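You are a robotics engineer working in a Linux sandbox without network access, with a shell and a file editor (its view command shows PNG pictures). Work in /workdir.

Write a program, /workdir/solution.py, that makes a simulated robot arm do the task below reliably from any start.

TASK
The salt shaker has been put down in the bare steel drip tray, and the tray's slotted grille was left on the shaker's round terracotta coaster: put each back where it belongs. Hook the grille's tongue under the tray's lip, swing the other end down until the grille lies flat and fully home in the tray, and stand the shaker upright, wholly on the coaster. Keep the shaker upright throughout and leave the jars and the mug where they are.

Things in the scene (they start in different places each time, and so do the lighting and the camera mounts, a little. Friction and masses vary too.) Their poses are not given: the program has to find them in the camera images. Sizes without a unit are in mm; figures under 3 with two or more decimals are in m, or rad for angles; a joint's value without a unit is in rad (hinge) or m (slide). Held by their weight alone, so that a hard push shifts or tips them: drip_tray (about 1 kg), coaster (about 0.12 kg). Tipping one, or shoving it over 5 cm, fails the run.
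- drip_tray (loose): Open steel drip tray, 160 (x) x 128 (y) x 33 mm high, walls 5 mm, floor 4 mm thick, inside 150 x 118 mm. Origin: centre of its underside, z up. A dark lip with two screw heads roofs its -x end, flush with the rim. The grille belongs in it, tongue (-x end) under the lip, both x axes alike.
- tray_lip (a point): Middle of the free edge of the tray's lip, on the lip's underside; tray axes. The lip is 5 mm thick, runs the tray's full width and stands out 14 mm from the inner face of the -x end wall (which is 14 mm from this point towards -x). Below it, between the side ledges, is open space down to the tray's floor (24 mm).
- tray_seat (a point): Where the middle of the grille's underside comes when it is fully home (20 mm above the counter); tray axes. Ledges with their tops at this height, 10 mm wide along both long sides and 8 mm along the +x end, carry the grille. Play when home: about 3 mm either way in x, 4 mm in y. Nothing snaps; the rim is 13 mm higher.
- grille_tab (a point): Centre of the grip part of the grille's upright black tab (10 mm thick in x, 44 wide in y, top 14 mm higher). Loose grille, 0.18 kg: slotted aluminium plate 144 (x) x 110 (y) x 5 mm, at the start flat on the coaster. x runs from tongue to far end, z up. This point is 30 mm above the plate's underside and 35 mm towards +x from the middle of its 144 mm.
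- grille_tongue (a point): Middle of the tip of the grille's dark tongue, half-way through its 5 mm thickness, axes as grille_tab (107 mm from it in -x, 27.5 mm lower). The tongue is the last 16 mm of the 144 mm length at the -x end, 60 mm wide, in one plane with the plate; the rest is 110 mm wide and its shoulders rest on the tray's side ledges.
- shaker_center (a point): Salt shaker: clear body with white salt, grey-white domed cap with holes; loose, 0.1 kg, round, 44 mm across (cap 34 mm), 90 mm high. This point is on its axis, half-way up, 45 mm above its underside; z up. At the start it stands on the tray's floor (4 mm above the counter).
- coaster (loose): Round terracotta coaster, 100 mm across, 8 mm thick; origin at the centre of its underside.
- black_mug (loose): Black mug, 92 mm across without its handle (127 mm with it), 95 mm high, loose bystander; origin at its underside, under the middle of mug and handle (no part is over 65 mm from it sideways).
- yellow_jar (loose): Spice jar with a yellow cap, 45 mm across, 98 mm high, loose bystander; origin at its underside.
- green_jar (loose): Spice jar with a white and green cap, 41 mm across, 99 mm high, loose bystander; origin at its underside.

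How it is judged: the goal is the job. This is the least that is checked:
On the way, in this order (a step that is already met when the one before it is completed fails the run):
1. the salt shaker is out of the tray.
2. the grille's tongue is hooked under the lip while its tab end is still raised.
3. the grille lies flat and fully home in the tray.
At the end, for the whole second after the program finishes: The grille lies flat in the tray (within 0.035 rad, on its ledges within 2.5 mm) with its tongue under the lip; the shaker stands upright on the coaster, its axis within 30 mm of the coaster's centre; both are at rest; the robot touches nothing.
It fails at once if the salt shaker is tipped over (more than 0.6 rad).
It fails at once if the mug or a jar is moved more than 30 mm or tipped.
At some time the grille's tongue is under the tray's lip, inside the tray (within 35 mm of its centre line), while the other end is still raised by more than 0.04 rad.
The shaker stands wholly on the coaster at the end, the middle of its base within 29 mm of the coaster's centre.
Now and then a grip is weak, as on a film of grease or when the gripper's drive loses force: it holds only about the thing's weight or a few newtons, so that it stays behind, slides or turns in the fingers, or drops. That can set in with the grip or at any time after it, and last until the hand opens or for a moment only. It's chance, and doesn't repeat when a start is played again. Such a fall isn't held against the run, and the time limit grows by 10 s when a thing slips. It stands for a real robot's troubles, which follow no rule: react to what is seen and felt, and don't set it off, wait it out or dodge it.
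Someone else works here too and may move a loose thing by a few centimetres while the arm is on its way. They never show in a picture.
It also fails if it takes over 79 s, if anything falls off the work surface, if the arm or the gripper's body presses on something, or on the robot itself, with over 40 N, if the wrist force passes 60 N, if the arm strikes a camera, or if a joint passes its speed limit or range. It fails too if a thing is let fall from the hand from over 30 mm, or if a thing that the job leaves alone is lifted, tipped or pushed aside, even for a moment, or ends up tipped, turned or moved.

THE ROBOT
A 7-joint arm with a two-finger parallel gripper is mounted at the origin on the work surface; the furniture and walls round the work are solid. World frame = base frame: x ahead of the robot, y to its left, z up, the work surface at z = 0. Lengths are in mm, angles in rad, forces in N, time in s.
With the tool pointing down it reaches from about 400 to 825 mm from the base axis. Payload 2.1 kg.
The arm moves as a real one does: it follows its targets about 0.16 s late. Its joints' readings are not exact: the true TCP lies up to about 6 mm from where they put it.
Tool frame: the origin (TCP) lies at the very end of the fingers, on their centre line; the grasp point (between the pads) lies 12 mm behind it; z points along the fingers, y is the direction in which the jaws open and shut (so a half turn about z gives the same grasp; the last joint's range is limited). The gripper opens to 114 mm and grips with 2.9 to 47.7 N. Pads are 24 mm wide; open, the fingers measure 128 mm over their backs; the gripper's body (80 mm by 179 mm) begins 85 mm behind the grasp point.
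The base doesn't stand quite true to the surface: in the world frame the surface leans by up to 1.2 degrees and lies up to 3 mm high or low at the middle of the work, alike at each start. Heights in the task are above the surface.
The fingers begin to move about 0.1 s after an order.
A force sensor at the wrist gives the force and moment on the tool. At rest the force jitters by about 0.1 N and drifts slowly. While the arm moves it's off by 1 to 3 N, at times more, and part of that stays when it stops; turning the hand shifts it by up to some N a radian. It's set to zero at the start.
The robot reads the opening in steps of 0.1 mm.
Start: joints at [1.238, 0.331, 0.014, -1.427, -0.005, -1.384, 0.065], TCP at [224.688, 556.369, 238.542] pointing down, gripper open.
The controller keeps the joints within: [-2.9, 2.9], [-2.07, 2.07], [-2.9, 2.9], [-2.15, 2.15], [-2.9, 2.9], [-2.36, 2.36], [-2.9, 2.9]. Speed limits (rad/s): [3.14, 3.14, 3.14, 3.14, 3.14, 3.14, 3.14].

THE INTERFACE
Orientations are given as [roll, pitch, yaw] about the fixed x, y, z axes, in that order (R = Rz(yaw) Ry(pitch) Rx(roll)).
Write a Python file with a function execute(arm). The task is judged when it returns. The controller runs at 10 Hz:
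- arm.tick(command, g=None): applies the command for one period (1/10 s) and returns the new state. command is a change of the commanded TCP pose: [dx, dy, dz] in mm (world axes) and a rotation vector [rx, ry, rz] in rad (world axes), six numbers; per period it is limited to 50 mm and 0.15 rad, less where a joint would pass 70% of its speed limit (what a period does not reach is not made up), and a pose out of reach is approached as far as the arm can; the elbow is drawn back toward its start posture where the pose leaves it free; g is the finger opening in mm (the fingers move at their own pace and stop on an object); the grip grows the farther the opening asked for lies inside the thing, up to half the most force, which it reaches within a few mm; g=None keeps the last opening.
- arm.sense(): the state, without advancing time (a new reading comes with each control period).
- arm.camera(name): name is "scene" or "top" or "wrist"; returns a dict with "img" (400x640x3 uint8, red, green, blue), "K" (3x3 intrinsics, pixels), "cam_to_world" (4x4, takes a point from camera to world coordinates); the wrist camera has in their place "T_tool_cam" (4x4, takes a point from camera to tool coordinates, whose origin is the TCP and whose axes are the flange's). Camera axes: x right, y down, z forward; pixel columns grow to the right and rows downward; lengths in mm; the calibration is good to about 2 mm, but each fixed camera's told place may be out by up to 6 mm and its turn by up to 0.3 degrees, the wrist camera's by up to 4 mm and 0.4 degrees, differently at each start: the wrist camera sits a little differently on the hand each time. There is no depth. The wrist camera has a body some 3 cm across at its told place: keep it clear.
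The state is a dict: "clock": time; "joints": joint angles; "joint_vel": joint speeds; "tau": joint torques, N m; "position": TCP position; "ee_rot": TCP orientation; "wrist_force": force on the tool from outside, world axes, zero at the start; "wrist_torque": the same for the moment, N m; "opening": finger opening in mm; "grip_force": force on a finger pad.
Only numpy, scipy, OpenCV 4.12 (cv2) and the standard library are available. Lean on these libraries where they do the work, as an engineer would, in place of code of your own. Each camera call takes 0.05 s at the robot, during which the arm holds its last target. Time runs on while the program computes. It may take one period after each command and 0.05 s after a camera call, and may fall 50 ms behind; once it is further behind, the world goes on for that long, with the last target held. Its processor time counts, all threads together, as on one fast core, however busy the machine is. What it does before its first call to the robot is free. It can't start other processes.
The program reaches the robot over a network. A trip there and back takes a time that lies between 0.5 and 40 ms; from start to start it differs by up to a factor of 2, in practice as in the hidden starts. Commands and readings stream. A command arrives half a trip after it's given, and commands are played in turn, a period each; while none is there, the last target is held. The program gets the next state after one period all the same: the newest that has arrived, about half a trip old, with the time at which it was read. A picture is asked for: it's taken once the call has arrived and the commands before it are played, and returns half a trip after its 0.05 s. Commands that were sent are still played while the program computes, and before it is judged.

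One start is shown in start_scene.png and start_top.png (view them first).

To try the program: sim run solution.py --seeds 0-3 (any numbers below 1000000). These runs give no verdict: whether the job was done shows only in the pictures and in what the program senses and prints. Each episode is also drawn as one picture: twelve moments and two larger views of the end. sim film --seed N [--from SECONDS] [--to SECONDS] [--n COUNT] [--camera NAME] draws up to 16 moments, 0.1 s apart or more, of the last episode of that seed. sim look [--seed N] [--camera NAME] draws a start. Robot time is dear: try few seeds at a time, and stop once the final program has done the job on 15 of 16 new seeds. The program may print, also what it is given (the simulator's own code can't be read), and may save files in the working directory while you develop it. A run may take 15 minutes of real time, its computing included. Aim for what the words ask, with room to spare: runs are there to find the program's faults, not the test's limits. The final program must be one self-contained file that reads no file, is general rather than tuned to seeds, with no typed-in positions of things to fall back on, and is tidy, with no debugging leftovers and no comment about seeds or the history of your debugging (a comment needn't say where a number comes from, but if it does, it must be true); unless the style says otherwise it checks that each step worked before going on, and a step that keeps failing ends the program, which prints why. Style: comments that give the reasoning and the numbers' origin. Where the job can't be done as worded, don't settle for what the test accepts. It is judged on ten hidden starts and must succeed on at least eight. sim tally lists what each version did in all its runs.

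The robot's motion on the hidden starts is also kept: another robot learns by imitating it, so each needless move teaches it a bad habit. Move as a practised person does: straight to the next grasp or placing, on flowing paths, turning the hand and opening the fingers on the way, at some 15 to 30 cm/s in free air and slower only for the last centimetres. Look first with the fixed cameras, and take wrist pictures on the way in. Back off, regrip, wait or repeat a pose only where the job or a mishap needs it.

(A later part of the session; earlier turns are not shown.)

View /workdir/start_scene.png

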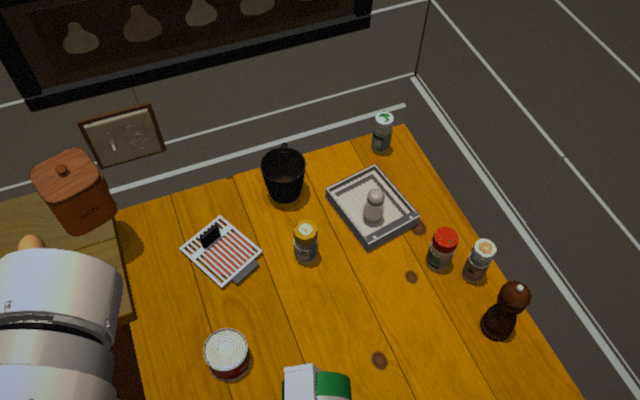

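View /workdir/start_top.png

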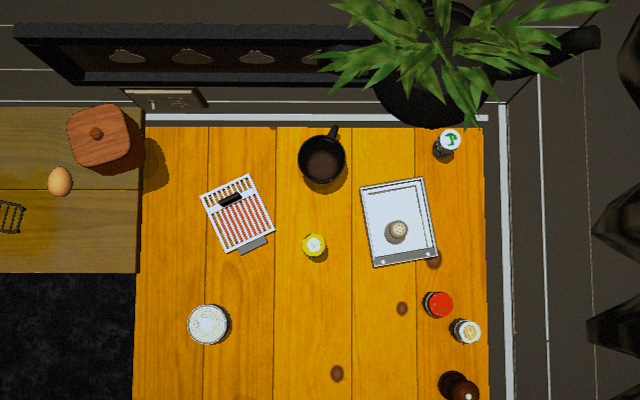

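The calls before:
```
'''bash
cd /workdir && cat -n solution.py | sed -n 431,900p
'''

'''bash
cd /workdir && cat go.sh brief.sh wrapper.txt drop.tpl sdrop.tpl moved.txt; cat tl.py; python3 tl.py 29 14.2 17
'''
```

```text
   431	            back, on = line[-1] - corner, onward - corner
   432	            back, on = back * min(1, radius / (norm(back) + 1e-9)), on * min(0.6, radius / (norm(on) + 1e-9))
   433	            line += list(corner + (1 - u) ** 2 * back + u ** 2 * on)
   434	        line = np.array(line + [points[-1]])
   435	        along = np.r_[0, np.cumsum(norm(np.diff(line, axis=0), axis=1) + 1e-6)]
   436	        s, ds = np.linspace(0, along[-1], max(int(along[-1] / 2), 8), retstep=True)
   437	        line = np.stack([np.interp(s, along, column) for column in line.T], 1)
   438	        # Squared speed, limited in the bends, then by speeding up, then by (gentler) braking.
   439	        bend = norm(np.gradient(np.gradient(line, ds, axis=0), ds, axis=0), axis=1)
   440	        v2 = np.minimum(speed ** 2, 1.5 * ACCEL / (bend + 1e-9))
   441	        v2[0], v2[-1] = norm(self.velocity) ** 2, end_speed ** 2
   442	        v2 = np.minimum.accumulate(v2 - 2 * ACCEL * s) + 2 * ACCEL * s
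   443	        v2 = np.minimum.accumulate((v2 + 1.4 * ACCEL * s)[::-1])[::-1] - 1.4 * ACCEL * s
   444	        v = np.sqrt(np.maximum(v2, 0))
   445	        t = np.r_[0, np.cumsum(2 * ds / (v[1:] + v[:-1] + 1e-9))]
   446	        for x in np.interp(np.linspace(0, t[-1], int(t[-1] / PERIOD + 0.9) + 1)[1:], t, s):
   447	            row = np.array([np.interp(x, s, column) for column in line.T])
   448	            T = pose(row[:3], row[3:] / LEVER)
   449	            T[:3, :3] = T[:3, :3] @ origin
   450	            yield T, s[-1] - x
   451	
   452	    def glide(self, vias, speed=FAST, opening=None, until=None, end_speed=0.0, give=False):
   453	        """Follow a path, or its first part if `until(distance left)` comes true, in which case True is
   454	        returned. With `give` the path shifts away from whatever the hand touches."""
   455	        zero, shift = self.force.copy(), np.zeros(3)
   456	        for T, left in self.path(vias, speed, end_speed):
   457	            last = norm(self.state["wrist_force"] - zero)
   458	            self.step(pose(shift) @ T, opening)
   459	            push = self.state["wrist_force"] - zero
   460	            if give:
   461	                shift += np.clip(0.12 * (push - np.clip(push, -1.2, 1.2)), -0.6, 0.6)
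   462	            if until and until(left):
   463	                return True
   464	            if norm(push) > max(BUMP, last) or norm(shift) > 5:
   465	                self.ease_off()
   466	                self.force = zero
   467	                raise Mishap("the hand met something")
   468	        self.velocity *= end_speed / (norm(self.velocity) + 1e-9)
   469	        return False
   470	
   471	    def route(self, goal, height):
   472	        """Up to `height`, across and down, with wide corners. A long way bends around the base."""
   473	        here = self.target
   474	        if apart(here, goal) < 15 and norm(gap(here, goal)[3:]) < 0.3:
   475	            return [(goal, 0)]
   476	        vias = [(at_height(here, height), 45)] if here[2, 3] < height - 10 else []
   477	        if apart(here, goal) > 450:
   478	            half = gap(here, goal) / 2
   479	            middle = here @ pose(half[:3], half[3:])
   480	            middle[:2, 3] *= (norm(here[:2, 3]) + norm(goal[:2, 3])) / 2 / norm(middle[:2, 3])
   481	            vias.append((at_height(middle, max(here[2, 3], height)), 400))
   482	        return vias + [(at_height(goal, height), 70), (goal, 0)]
   483	
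   484	    def look(self):
   485	        """A wrist picture, placed in the world and with the hand itself masked."""
   486	        before = self.state
   487	        shot = self.arm.camera("wrist")
   488	        self.state = after = self.arm.sense()
   489	        # The picture is taken 0.05 s before the state that follows it.
   490	        part = np.clip(1 - 0.05 / max(after["clock"] - before["clock"], 0.05), 0, 1)
   491	        move = gap(tool_pose(before), tool_pose(after)) * part
   492	        opening = before["opening"] + part * (after["opening"] - before["opening"])
   493	        view = View(shot["img"], shot["K"], shot["T_tool_cam"])
   494	        if self.mount is None and opening > 60:
   495	            # The camera sits up to 4 mm from its told place: the fingers in the picture show by how much.
   496	            fingers, share = fit(view, finger_edges(opening), np.eye(4), (2.5,) * 3 + (0.002,) * 3, (8, 4, 2))
   497	            dbg('mount', fmt(fingers), share)
   498	            if share > 0.55:
   499	                self.mount = inv(fingers)
   500	        view.tool = tool_pose(before) @ pose(move[:3], move[3:])
   501	        view.T = view.tool @ (view.T if self.mount is None else self.mount @ view.T)
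   502	        view.hide(view.tool, finger_solids(opening))
   503	        view.clear[int(view.project(at(view.tool, (40, 0, -140)))[1]) - 8:] = 0  # the gripper's body
   504	        return view
   505	
   506	    def resync(self):
   507	        """With the arm at rest: if it could not follow (out of reach), count on from where it is."""
   508	        if norm((self.now - self.target)[:3, 3]) > 3:
   509	            self.target = self.now
   510	
   511	    def close(self, opening):
   512	        """Close towards `opening`; returns the opening at which the fingers stop."""
   513	        for i in range(15):
   514	            last = self.state["opening"]
   515	            self.hold(opening)
   516	            if self.state["grip_force"] > FIRM or (i > 2 and last - self.state["opening"] < 0.5):
   517	                break
   518	        self.hold()
   519	        self.resync()
   520	        return self.state["opening"]
   521	
   522	    def release(self, opening):
   523	        self.watch = None
   524	        loose = min(max(self.state["opening"], 10) + 12, opening - 1)
   525	        for _ in range(15):
   526	            self.hold(opening)
   527	            if self.state["opening"] > loose:
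   528	                return
   529	        raise Mishap("the fingers do not open")
   530	
   531	    def set_down(self, vias, goal, empty, early=3.0, late=6.0):
   532	        """Lower the thing held until it is felt to stand, which should be at the tool pose `goal`.
   533	        It creeps from `early` above to `late` below that, and stops if the opening falls to `empty`."""
   534	        def lost(_):
   535	            return self.state["opening"] < empty
   536	
   537	        if self.target[2, 3] > goal[2, 3] + early or vias:
   538	            if self.glide(vias + [(raised(goal, early), 0)], SLOW, until=lost, end_speed=CREEP):
   539	                return
   540	        self.watch, zero = None, self.force[2]
   541	        if self.glide([(at_height(self.target, goal[2, 3] - late), 0)], CREEP if early < 6 else 2 * CREEP,
   542	                      until=lambda left: lost(left) or self.state["wrist_force"][2] - zero > TOUCH):
   543	            self.ease_off()
   544	        dbg('set down', round(self.state['clock'], 1), round(self.now[2, 3] - goal[2, 3], 1))
   545	
   546	
   547	# ---------------------------------------------------------------- the job
   548	
   549	class Job:
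   550	    def __init__(self, arm):
   551	        """Survey the counter with the top camera, which is good to about 10 mm."""
   552	        self.hand = Hand(arm)
   553	        shot = arm.camera("top")
   554	        self.top = top = View(shot["img"], shot["K"], shot["cam_to_world"])
   555	        flat, ahead = (30, 30, 1, 1e-3, 1e-3, 0.3), np.array([550.0, 0, 0])  # the arm's reach lies about here
   556	        tray = search(top, TRAY_SHAPE, ahead, 450, np.arange(0, np.pi, 0.17), 5)
   557	        tray, tray_share = fit(top, TRAY_EDGES, tray, flat, (8, 4, 2))
   558	        grille = search(top, GRILLE_SHAPE, ahead + (0, 0, 8), 450, np.arange(0, 2 * np.pi, 0.17), 5)
   559	        self.grille, grille_share = fit(top, GRILLE_OUTLINE, grille, flat, (8, 4, 2))
   560	        if min(tray_share, grille_share) < 0.5:
   561	            raise Mishap("the top camera does not show the tray and the grille")
   562	        # The lip is the darker end of the tray.
   563	        ends = at(tray, [[(x, y, 33) for y in range(-36, 37, 6)] for x in (-69, 69)])
   564	        lip, far = top.sample(top.light, top.project(ends)).mean(1)
   565	        self.tray = tray if lip < far else tray @ pose(rotvec=(0, 0, np.pi))
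   566	        # The shaker is a little warmer in colour than the steel around it.
   567	        level = self.tray @ pose((0, 0, 55))
   568	        plan = top.plan(top.wood, level, 26, 2.0)
   569	        plan = np.clip(plan - np.median(plan), -0.08, 0.08)
   570	        self.shaker = at(level, best_match(plan, disc_stencil(20, 4, 2.0), 2.0)[1] - (0, 0, 51))
   571	        self.coaster = self.grille[:3, 3].copy()
   572	        # All else that is not bare counter counts as a tall thing to keep away from.
   573	        top.hide(self.tray, [box_corners((-86, 86), (-70, 70), (0, 33))])
   574	        top.hide(self.grille, [box_corners((-78, 78), (-61, 61), (0, 5))])
   575	        taken = ((cv2.blur(top.wood, (3, 3)) < 0.75) | (top.redness() > 0.2)) & (top.clear > 0)
   576	        taken = cv2.morphologyEx(taken.astype(np.uint8), cv2.MORPH_OPEN, np.ones((3, 3), np.uint8))
   577	        self.room = cv2.distanceTransform(1 - taken, cv2.DIST_L2, 5) * top.T[2, 3] / top.K[0, 0]
   578	        self.tray_heights = []  # as measured by the wrist camera
   579	        self.coaster_levelled = False  # whether it has measured the coaster's height, by the grille on it
   580	        self.grille_moved = False
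   581	        self.held = self.held_look = None
   582	        dbg('top', fmt(self.tray), fmt(self.grille), self.shaker.round(1))
   583	
   584	    # ------------------------------------------------------------ what is where
   585	
   586	    def room_at(self, points):
   587	        """Distance to the nearest tall thing, less 8 mm: the yellow cap's edge passes for counter."""
   588	        return self.top.sample(self.room, self.top.project(points)) - 8
   589	
   590	    def counter_z(self, p):
   591	        """The counter leans, so its height is interpolated between the tray and the coaster."""
   592	        a, b = self.tray[:3, 3], self.coaster - (0, 0, 8)
   593	        return a[2] + (b - a)[2] * np.dot((p - a)[:2], (b - a)[:2]) / norm((b - a)[:2]) ** 2
   594	
   595	    def free_around(self, points):
   596	        """Distance to the tray, the grille and the tall things."""
   597	        return np.min([outside(self.tray, TRAY_HALF, points), outside(self.grille, GRILLE_HALF, points),
   598	                       self.room_at(points)], 0)
   599	
   600	    def ground(self, p):
   601	        """The point below p on the tray's floor, the coaster or the counter."""
   602	        if outside(self.tray, TRAY_HALF, p) == 0:
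   603	            return at(self.tray, np.r_[at(inv(self.tray), p)[:2], 4])
   604	        return np.r_[p[:2], self.coaster[2] if norm((p - self.coaster)[:2]) < 50 else self.counter_z(p)]
   605	
   606	    def can_stand(self, p):
   607	        """Whether the shaker's whole base would be supported at p."""
   608	        x, y, _ = at(inv(self.tray), p)
   609	        from_coaster = norm((p - self.coaster)[:2])
   610	        if not self.grille_moved and -38 < x < 44 and abs(y) < 26:  # clear of the lip and the ledges
   611	            return True
   612	        if self.grille_moved and from_coaster < 26:
   613	            return True
   614	        return from_coaster > 76 and self.free_around(p[None])[0] > SHAKER_RADIUS + 10
   615	
   616	    def parking_spot(self):
   617	        """Roomy counter within reach that makes both of the shaker's trips short and free of tall things."""
   618	        x, y = grid(40, 6.0)
   619	        spots = np.c_[x.ravel(), y.ravel(), np.zeros(x.size)] + (self.tray[:3, 3] + self.coaster) / 2
   620	        spots = spots[norm(spots[:, :2], axis=1) > NEAREST + 10]
   621	        room = np.min([self.room_at(spots), outside(self.tray, TRAY_HALF, spots) - 15,
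   622	                       outside(self.grille, GRILLE_HALF, spots) - 15], 0)
   623	        u = np.linspace(0, 1, 16)[:, None, None]
   624	        lanes = np.min([self.room_at(spots + u * (end - spots)).min(0) for end in (self.shaker, self.coaster)], 0)
   625	        length = norm(spots - self.shaker, axis=1) + norm(spots - self.coaster, axis=1)
   626	        best = np.argmax(np.minimum(room, 70) + 0.5 * np.minimum(lanes, 55) - 0.1 * length)
   627	        if room[best] < SHAKER_RADIUS + 10:
   628	            raise Mishap("there is no room to park the shaker")
   629	        return np.r_[spots[best, :2], self.counter_z(spots[best])]
   630	
   631	    def see_tray(self, view):
   632	        """The first three sightings, with the hand empty, settle its height and lean. Later it is
   633	        partly hidden, and only its place on the counter is updated."""
   634	        measuring = len(self.tray_heights) < 3 and not self.grille_moved
   635	        sigma = (30, 30, 6, 0.01, 0.01, 0.2) if measuring else (30, 30, 0.2, 0.001, 0.001, 0.2)
   636	        tray, share = track(view, TRAY_SHAPE, TRAY_EDGES, self.tray, sigma)
   637	        dbg('  tray', round(self.hand.state['clock'], 1), fmt(tray), round(share, 2))
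   638	        if share < 0.7:
   639	            return False
   640	        if measuring:
   641	            self.tray_heights.append(tray[2, 3])
   642	            tray = at_height(tray, np.median(self.tray_heights))
   643	        self.tray = tray
   644	        if not self.coaster_levelled:  # for now the tray's lean tells the counter's height there
   645	            self.coaster = at(tray, np.r_[at(inv(tray), self.coaster)[:2], 8])
   646	            self.grille = at_height(self.grille, self.coaster[2])
   647	        return True
   648	
   649	    def see_grille(self, view):
   650	        sigma = (30, 30, 8, 0.02, 0.02, 0.2)
   651	        grille, share = track(view, GRILLE_SHAPE, GRILLE_OUTLINE, self.grille, sigma)
   652	        dbg('  grille', round(self.hand.state['clock'], 1), fmt(grille), round(share, 2))
   653	        if share < 0.8:
   654	            return self.find_grille(view)
   655	        self.grille, _ = fit(view, GRILLE_EDGES, grille, sigma, (2, 2))
   656	        if not self.grille_moved and norm((grille[:3, 3] - self.coaster)[:2]) < 80:
   657	            self.coaster, self.coaster_levelled = self.grille[:3, 3].copy(), True
   658	        return True
   659	
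   660	    def glimpse_grille(self, view):
   661	        """From the side and partly out of the picture: good for where it lies, not for its height."""
   662	        grille, share = track(view, GRILLE_SHAPE, GRILLE_OUTLINE, self.grille, (30, 30, 0.3, 0.002, 0.002, 0.2))
   663	        dbg('  glimpse', round(self.hand.state['clock'], 1), fmt(grille), round(share, 2))
   664	        if share > 0.6:
   665	            self.grille = at_height(grille, self.grille[2, 3])
   666	
   667	    def find_grille(self, view):
   668	        """For a grille that is not on bare counter, or not where it was."""
   669	        on_tray = outside(self.tray, TRAY_HALF, self.grille[:3, 3]) == 0
   670	        fits = [best_grille(view, [self.grille] + [self.in_tray(-56, SEAT_Z, 0)] * int(on_tray))]
   671	        near = np.r_[self.grille[:2, 3], self.counter_z(self.grille[:3, 3])]
   672	        if fits[0][1] < 0.63:
   673	            for starts in grille_guesses(view, near, 210):
   674	                fits.append(best_grille(view, starts))
   675	                if fits[-1][1] > 0.75:
   676	                    break
   677	        grille, share = max(fits, key=lambda f: f[1])
   678	        dbg('  find grille', round(self.hand.state['clock'], 1), fmt(grille), round(share, 2), len(fits))
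   679	        if share > 0.62:  # over the tray only shade shows the edges, which puts the grille about 2.5 mm too low
   680	            self.grille = raised(grille, 2.5 * (outside(self.tray, TRAY_HALF, grille[:3, 3]) == 0))
   681	        return share > 0.62
   682	
   683	    def see_shaker(self, view):
   684	        span = 60 if view.tool[2, 3] < 160 else 160  # as far as the picture shows from that height
   685	        score, cap = find_cap(view, self.ground(self.shaker) + (0, 0, SHAKER_HEIGHT), span)
   686	        dbg('  cap', round(self.hand.state['clock'], 1), cap, round(score, 2))
   687	        if score > 0.15:
   688	            self.shaker = self.ground(cap)
   689	        return score > 0.15
   690	
   691	    def see_coaster(self, view):
   692	        score, coaster = find_coaster(view, self.coaster)
   693	        dbg('  coaster', coaster, round(score, 2))
   694	        if score > 0.36:
   695	            self.coaster = coaster
   696	        return score > 0.36
   697	
   698	    def look_around(self, name, near, see):
   699	        """Find a lost thing from above; the other vantage points show what the hand hides from the first."""
   700	        hand = self.hand
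   701	        for offset in ((0, 0, 0), (-80, 0, 0), (0, 70, 0), (0, -70, 0)):
   702	            vantage = pointing_down((near[0], near[1], 185), yaw_of(hand.target)) @ pose(offset)
   703	            hand.glide(hand.route(vantage, 185), opening=SHAKER_OPEN)
   704	            hand.hold()
   705	            if see(hand.look()):
   706	                return
   707	        raise Mishap(f"the {name} is not to be seen")
   708	
   709	    # ------------------------------------------------------------ grasping
   710	
   711	    def reach_for(self, name, grasp, see, opening, above, height):
   712	        """Bring the open fingers around a thing. `grasp()` is the tool pose for its latest sighting;
   713	        `above` that pose the fingertips are still clear of the thing, wherever it has been moved to."""
   714	        hand = self.hand
   715	        if apart(hand.target, grasp()) > 10 or norm(gap(hand.target, grasp())[3:]) > 0.25:
   716	            if hand.target[2, 3] < grasp()[2, 3] + above and apart(hand.target, grasp()) < 60:
   717	                hand.glide([(at_height(hand.target, grasp()[2, 3] + above), 0)], CARRY)
   718	                height = hand.target[2, 3]
   719	            if not self.tray_heights:  # the first approach: an early picture, with the whole tray in it
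   720	                hand.glide(hand.route(raised(grasp(), above), height), until=lambda left: left < 110)
   721	                see(hand.look())
   722	            # The fingers may widen at once, but narrow only when they are clear of the last thing.
   723	            hand.glide(hand.route(raised(grasp(), above), height), opening=max(opening, SHAKER_OPEN), end_speed=SLOW)
   724	            if not see(hand.look()):
   725	                self.look_around(name, grasp()[:3, 3], see)
   726	                raise Mishap(f"the {name} was not where expected")
   727	        for _ in range(3):
   728	            goal = grasp()
   729	            height = hand.target[2, 3] - goal[2, 3]
   730	            vias = [(goal, 0)]
   731	            if height > 15:  # line up before the fingers pass the thing's top
   732	                far_off = apart(hand.target, goal) > 8
   733	                hand.velocity *= not far_off
   734	                vias.insert(0, (goal @ pose((0, 0, -height * (1 if far_off else 0.6))), 10))
   735	            hand.glide(vias, SLOW, opening)
   736	            hand.hold()
   737	            if not see(hand.look()):
   738	                self.look_around(name, goal[:3, 3], see)
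   739	                raise Mishap(f"the {name} was not between the fingers")
   740	            miss = gap(grasp(), hand.now)
   741	            dbg('  arrival', miss)
   742	            if norm(miss[:2]) < 3.5 and abs(miss[2]) < 6 and norm(miss[3:]) < 0.06:
   743	                return
   744	            if apart(hand.target, grasp()) > 10:
   745	                hand.glide([(raised(hand.target, above), 0)], SLOW)
   746	            else:
   747	                hand.hold()
   748	                hand.resync()
   749	        raise Mishap(f"the hand does not line up with the {name}")
   750	
   751	    # ------------------------------------------------------------ the shaker
   752	
   753	    def move_shaker(self, aim, see_place):
   754	        """Take the shaker to the point `aim()`; `see_place` updates from a wrist picture what that depends on.
   755	        Returns a picture of the shaker standing free, which after a slip may be short of the goal."""
   756	        hand, goal = self.hand, aim()
   757	        # Close to the base, leaning the hand outwards about the jaws' axis keeps the wrist within reach.
   758	        lean = max(0.0, (NEAREST + 10 - min(norm(self.shaker[:2]), norm(goal[:2]))) / WRIST)
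   759	
   760	        def grasp(foot=None):
   761	            foot = self.shaker if foot is None else foot
   762	            return pointing_down(foot + (0, 0, SHAKER_GRIP), np.arctan2(foot[1], foot[0]), lean)
   763	
   764	        def see(view):
   765	            if self.grille_moved:
   766	                self.see_coaster(view)
   767	            elif outside(self.tray, TRAY_HALF, self.shaker) == 0:
   768	                was = self.tray
   769	                self.see_tray(view)
   770	                self.shaker = at(self.tray @ inv(was), self.shaker)
   771	            return self.see_shaker(view)
   772	
   773	        self.reach_for("shaker", grasp, see, SHAKER_OPEN, SHAKER_HEIGHT + 12 - SHAKER_GRIP,
   774	                       self.tray[2, 3] + (CLEAR + 10 if self.tray_heights else 175))
   775	        width = hand.close(28)
   776	        dbg('closed', width, hand.state['grip_force'])
   777	        if not (CAP_WIDTH < width < 44 and hand.state["grip_force"] > FIRM):
   778	            hand.release(SHAKER_OPEN)
   779	            raise Mishap("no firm grip on the shaker")
   780	        held = inv(hand.now) @ pose(self.shaker)
   781	
   782	        def slid():
   783	            return (width - hand.state["opening"]) / TAPER
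   784	
   785	        def watch():
   786	            if abs(slid()) > 4 or hand.state["grip_force"] < FIRM:
   787	                raise Mishap("it is slipping")
   788	
   789	        hand.watch = watch
   790	        try:
   791	            self.carry_shaker(held, grasp, aim, see_place, slid)
   792	        except Mishap as why:
   793	            print(f"Setting the shaker down: {why}.")
   794	            with suppress(Mishap):  # meeting something on the way down means that it has landed
   795	                self.rescue_shaker(held, grasp, goal)
   796	        self.shaker = self.ground(at(hand.now @ held, (0, 0, 0)))
   797	        hand.release(SHAKER_OPEN)
   798	        view = hand.look()
   799	        if not self.see_shaker(view):
   800	            self.look_around("upright shaker", self.shaker, self.see_shaker)
   801	            view = hand.look()
   802	        return view
   803	
   804	    def carry_shaker(self, held, grasp, aim, see_place, slid):
   805	        """Carry it no higher than the way demands, as one does with a thing that must not fall over."""
   806	        hand, goal = self.hand, aim()
   807	        lane = np.linspace(self.shaker, goal, 60)
   808	        need = np.full(len(lane), 8 + 10.0)  # heights of what it passes over, with 10 mm to spare
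   809	        need[outside(self.tray, TRAY_HALF, lane) < SHAKER_RADIUS + 6] = 33 + 10
   810	        need[outside(self.grille, GRILLE_HALF, lane) < SHAKER_RADIUS + 6] = 64 + 10  # its tab, when in the tray
   811	        need[self.room_at(lane) < SHAKER_RADIUS + 6] = CLEAR
   812	        lane[:, 2] = [self.counter_z(p) for p in lane] + need
   813	        # Look at the place from 55 mm away, where the shaker does not hide it, but past anything high.
   814	        high = np.flatnonzero(need > need.min())
   815	        look = max([np.argmax(norm((lane - goal)[:, :2], axis=1) < 55)] + list(high[-1:]))
   816	        top = lane[:look + 1, 2].max() + SHAKER_GRIP
   817	        vias = [(at_height(hand.target, top), 14)] + [(at_height(grasp(lane[i]), top), 20) for i in high[-1:]]
   818	        if not high.size or look > high[-1] + 3:
   819	            vias.append((grasp(lane[look]), 0))
   820	        hand.glide(vias, CARRY, end_speed=SLOW)
   821	        view = hand.look()
   822	        view.hide(view.tool @ held, SHAKER_SOLIDS)
   823	        see_place(view)
   824	        goal = raised(grasp(aim()), slid())
   825	        hand.set_down([(raised(goal, 12), 15)], goal, empty=SHAKER_LOST)
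   826	
   827	    def rescue_shaker(self, held, grasp, goal):
   828	        """Stop, and stand a slipping shaker on the nearest flat place along its way."""
   829	        hand = self.hand
   830	        hand.watch = None
   831	        # Still above its start, the shaker may be standing there: don't drag it. Under way, the arm can stop
   832	        # half-way between where it is and its target.
   833	        stop = hand.now[:3, 3] + 0.5 * (hand.target - hand.now)[:3, 3] * (apart(hand.now, grasp()) > 5)
   834	        hand.step(pose(stop - hand.target[:3, 3]) @ hand.target)
   835	        hand.velocity *= 0
   836	        here = at(hand.target @ held, (0, 0, 0))
   837	        feet = [self.ground(p) for p in np.linspace(self.shaker, goal, 60) if self.can_stand(p)] + [self.shaker]
   838	        down = grasp(min(feet, key=lambda p: norm((p - here)[:2])))
   839	
   840	        def lost(_=None):
   841	            return hand.state["opening"] < SHAKER_LOST
   842	
   843	        if not (lost() or hand.glide([(at_height(down, max(stop[2], down[2, 3])), 0)], CARRY, until=lost)):
   844	            hand.set_down([], down, empty=SHAKER_LOST, early=35, late=2)  # it may hang that much lower now
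   845	
   846	    def shaker_parked(self):
   847	        return self.free_around(self.shaker[None])[0] > SHAKER_RADIUS + 16
   848	
   849	    def park_shaker(self):
   850	        spot = None
   851	
   852	        def aim():
   853	            nonlocal spot
   854	            if spot is None or self.free_around(spot[None])[0] < SHAKER_RADIUS + 25:
   855	                spot = self.parking_spot()
   856	            return np.r_[spot[:2], self.counter_z(spot)]
   857	
   858	        def see_place(view):
   859	            self.see_tray(view)
   860	            self.glimpse_grille(view)
   861	
   862	        if not self.shaker_parked():
   863	            self.move_shaker(aim, see_place)
   864	        if not self.shaker_parked():
   865	            raise Mishap("the shaker is not yet clear of the tray and the grille")
   866	
   867	    def return_shaker(self):
   868	        def see(view):
   869	            view.hide(pose(self.shaker), SHAKER_SOLIDS)
   870	            return self.see_coaster(view)
   871	
   872	        def off_centre():
   873	            return norm((self.shaker - self.coaster)[:2]) > 15  # it would overhang at 28 mm
   874	
   875	        view = self.move_shaker(lambda: self.coaster, self.see_coaster)
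   876	        if not see(view) and not off_centre():
   877	            self.look_around("coaster", self.coaster, see)
   878	        dbg('off centre', norm((self.shaker - self.coaster)[:2]))
   879	        if off_centre():
   880	            raise Mishap("the shaker is not yet in the middle of the coaster")
   881	        above = self.shaker[2] + SHAKER_HEIGHT + 30
   882	        self.hand.glide([(at_height(self.hand.target, max(above, self.hand.target[2, 3])), 0)], CARRY)
   883	
   884	    # ------------------------------------------------------------ the grille
   885	
   886	    def in_tray(self, x, z, tilt):
   887	        """Grille pose with its shoulders' lower edge at x, z in the tray and its tab end raised by `tilt`."""
   888	        return self.tray @ pose((x, 0, z), (0, -tilt, 0)) @ pose((56, 0, 0))
   889	
   890	    def grille_home(self):
   891	        """It can lie level at the ledges' height only with its tongue under the lip;
   892	        resting on the rim or the lip it is about 0.1 rad out of level and 6 mm higher."""
   893	        off = gap(self.in_tray(-56, SEAT_Z, 0), self.grille)
   894	        dbg('home', off)
   895	        return bool(np.all(np.abs(off) < (6, 7, 4, 0.055, 0.05, 0.1)))
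   896	
   897	    def tab_grasp(self):
   898	        """The pads lie on the tab's flat faces, which fixes the grille's tilt. Of the two ways round, take
   899	        the one that turns the hand least, unless the last joint would near its limit here or at the tray."""
   900	        def last_joint(T, turn=0.0):
```

```text
#!/bin/bash
# usage: go.sh seeds [extra]
cd /workdir; cat solution.py $2 wrapper.txt > dev.py; sim run dev.py --seeds $1 > out.txt 2>&1
python3 - <<'P'
import re,os
seed=None
for l in open('/workdir/out.txt'):
    m=re.match(r'seed (\d+):',l)
    if m: seed=m.group(1)
    m=re.search(r'LOG (\S+)',l)
    if m: os.replace(m.group(1),f'/workdir/data/r{seed}.pkl')
    else: print(l,end='')
P
#!/bin/bash
./go.sh "$@" > full.txt; grep -vE "^ +(tray|cap|coaster|grille|arrival|top|mount|closed|slide|held|glimpse|printed)|drawn" full.txt | cut -c1-170 | sed 's/  peaks (forces smoothed over 0.04 s; joint_speed as a share of its limit)://'

_execute = execute
class _Log:
    def __init__(s, arm): s.arm=arm; s.log=[]; s.pics=[]
    def tick(s,c,g=None):
        st=s.arm.tick(c,g); s.log.append((np.array(c),g,st)); return st
    def sense(s): return s.arm.sense()
    def camera(s,n):
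        a=s.arm.sense(); c=s.arm.camera(n); s.pics.append((n,len(s.log),a,c,s.arm.sense())); return c
def execute(arm):
    import pickle,time,traceback
    np.set_printoptions(suppress=True,precision=2,linewidth=200)
    L=_Log(arm)
    try: _execute(L)
    except Exception: print(traceback.format_exc())
    f='/workdir/data/run_%d.pkl'%(time.time()*1e6%1e12)
    pickle.dump((L.log,L.pics),open(f,'wb')); print('LOG',f)

_st={'n':None,'job':None}
_oi=Job.__init__
def _ni(self,arm): _st['job']=self;_oi(self,arm)
Job.__init__=_ni
_os=Hand.step
def _ns(self,T,opening=None):
    j=_st['job']
    if _st['n'] is None and j.held is not None and self.state['opening']<11:
        p=at(inv(j.tray),(self.now@j.held)[:3,3]);d=norm(p[:2]);z=p[2]
        if COND: _st['n']=0;print('DROP',self.state['clock'],p)
    if _st['n'] is not None and _st['n']<5:
        _st['n']+=1
        if opening is None: opening=16 if _st['n']<3 else 0
    _os(self,T,opening)
Hand.step=_ns

_st={'n':None,'job':None}
_oi=Job.__init__
def _ni(self,arm): _st['job']=self;_oi(self,arm)
Job.__init__=_ni
_os=Hand.step
def _ns(self,T,opening=None):
    j=_st['job']
    if _st['n'] is None and self.watch is not None and self.state['opening']>30:
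        p=self.now[:3,3]-(0,0,38);z=p[2]-j.counter_z(p);d=norm((p-j.shaker)[:2]);out=outside(j.tray,TRAY_HALF,p);c=norm((p-j.coaster)[:2]);second=j.grille_moved
        if COND: _st['n']=0;print('DROP',self.state['clock'],z,d,out,c)
    if _st['n'] is not None and _st['n']<3:
        _st['n']+=1
        if opening is None: opening=42 if _st['n']<2 else 28
    _os(self,T,opening)
Hand.step=_ns

_rng=np.random.default_rng()
def _sh():
    a=_rng.uniform(0,6.28);d=np.array([np.cos(a),np.sin(a),0])*35;return d
def _mv(T,d): return pose(T[:3,3]+d,(0,0,_rng.uniform(-.15,.15)))@pose(-T[:3,3])@T
def _wrap(name,f):
    o=getattr(Job,name);done=[]
    def g(self,*a):
        if not done: done.append(1);d=_sh();print('SHIFT',name,d);f(self,d)
        return o(self,*a)
    setattr(Job,name,g)
def _a(j,d): j.shaker=j.shaker+d;j.tray=_mv(j.tray,d)
def _b(j,d): j.grille=_mv(j.grille,d);j.coaster=j.coaster+d
def _c(j,d): j.tray=_mv(j.tray,d)
def _d(j,d): j.shaker=j.shaker+d;j.coaster=j.coaster+_sh()
_wrap('park_shaker',_a);_wrap('fit_grille',_b);_wrap('carry_grille',_c);_wrap('return_shaker',_d)
import pickle,sys,numpy as np
np.set_printoptions(suppress=True,precision=1,linewidth=200,floatmode='fixed')
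log,pics=pickle.load(open(f'data/r{sys.argv[1]}.pkl','rb'))
P=np.array([224.688, 556.369, 238.542])
for c,g,s in log:
    P=P+c[:3]
    if float(sys.argv[2])<=s['clock']<=float(sys.argv[3]): print('%.2f'%s['clock'],P,s['position']-P,'F',s['wrist_force'],'M',s['wrist_torque']*100,g,'%.1f %.1f'%(s['opening'],s['grip_force']),'q4 %.2f'%s['joints'][3])
14.26 [481.8  31.8  95.3] [ 1.5 -1.0 20.6] F [-2.3 -3.1 -2.6] M [ 7.1  7.4 -5.3] None 9.9 23.8 q4 -2.03
14.43 [481.8  31.7  89.0] [ 0.5 -0.3 11.2] F [-3.5 -3.3 -2.1] M [ 0.9 11.4 -4.8] 16 9.9 23.8 q4 -2.05
14.53 [481.9  31.7  82.2] [ 1.0 -0.2 13.0] F [-3.0 -3.4 -1.0] M [ 2.8 11.7 -4.6] 16 13.6 0.2 q4 -2.06
14.63 [481.9  31.8  75.3] [ 1.0 -0.3 13.5] F [-3.4 -3.0 -0.0] M [ 1.5  7.5 -5.1] 0 15.7 0.0 q4 -2.06
14.73 [481.9  31.9  69.3] [ 0.7 -0.3 12.5] F [-2.7 -3.7  0.3] M [ 1.0  6.7 -5.4] 0 11.4 0.0 q4 -2.07
14.83 [481.8  31.9  64.8] [ 1.3 -0.4 14.0] F [-14.2  -2.6  31.2] M [ 18.5 116.8  -3.1] 0 2.6 20.2 q4 -2.07
14.93 [483.2  31.5  90.9] [  3.7  -0.2 -11.4] F [-13.0  -2.8  30.4] M [18.6 93.0 -3.5] None 0.8 20.6 q4 -2.07
15.03 [483.3  31.5  99.2] [  3.0   0.0 -19.1] F [-1.7 -5.2 -0.3] M [-16.3  -7.5  -7.4] None 0.4 0.2 q4 -2.07
15.13 [486.3  31.5  81.3] [-5.7 -0.4  4.6] F [-3.2 -3.6  0.1] M [ 2.6 11.3 -4.8] None 0.4 0.0 q4 -2.06
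15.23 [485.3  31.3  78.8] [-2.1  0.0  8.4] F [-3.5 -3.8 -0.3] M [ 2.3  8.9 -4.9] 38.0 0.4 0.0 q4 -2.06
15.33 [483.2  31.3  88.3] [ 2.7  0.3 -4.6] F [-3.1 -3.6 -0.7] M [ 0.9  5.1 -5.4] None 5.1 0.0 q4 -2.06
15.43 [482.7  31.2  85.9] [ 2.6  0.3 -2.1] F [-2.3 -3.6 -0.5] M [ 1.4  5.0 -4.5] 38.0 17.3 0.0 q4 -2.06
15.53 [485.3  31.5  85.1] [-1.1 -0.1  0.1] F [-3.3 -3.7 -0.3] M [ 1.7  8.5 -5.2] None 30.6 0.0 q4 -2.06
15.63 [484.4  31.3  82.1] [-0.4  0.0  3.1] F [-3.3 -3.9 -0.4] M [ 2.7  7.5 -5.6] 38.0 37.1 0.0 q4 -2.06
15.73 [483.9  31.3  86.4] [ 0.6  0.0 -1.5] F [-2.7 -3.7 -0.2] M [ 1.9  5.5 -4.7] None 37.8 0.0 q4 -2.06
15.83 [483.4  31.2  84.2] [1.1 0.2 0.7] F [-2.9 -3.8 -0.4] M [ 1.7  4.7 -4.6] 38.0 38.0 0.0 q4 -2.06
15.93 [484.4  31.4  86.1] [-0.5 -0.1 -1.2] F [-3.1 -3.9 -0.1] M [ 2.6  7.3 -5.2] None 38.0 0.0 q4 -2.06
```

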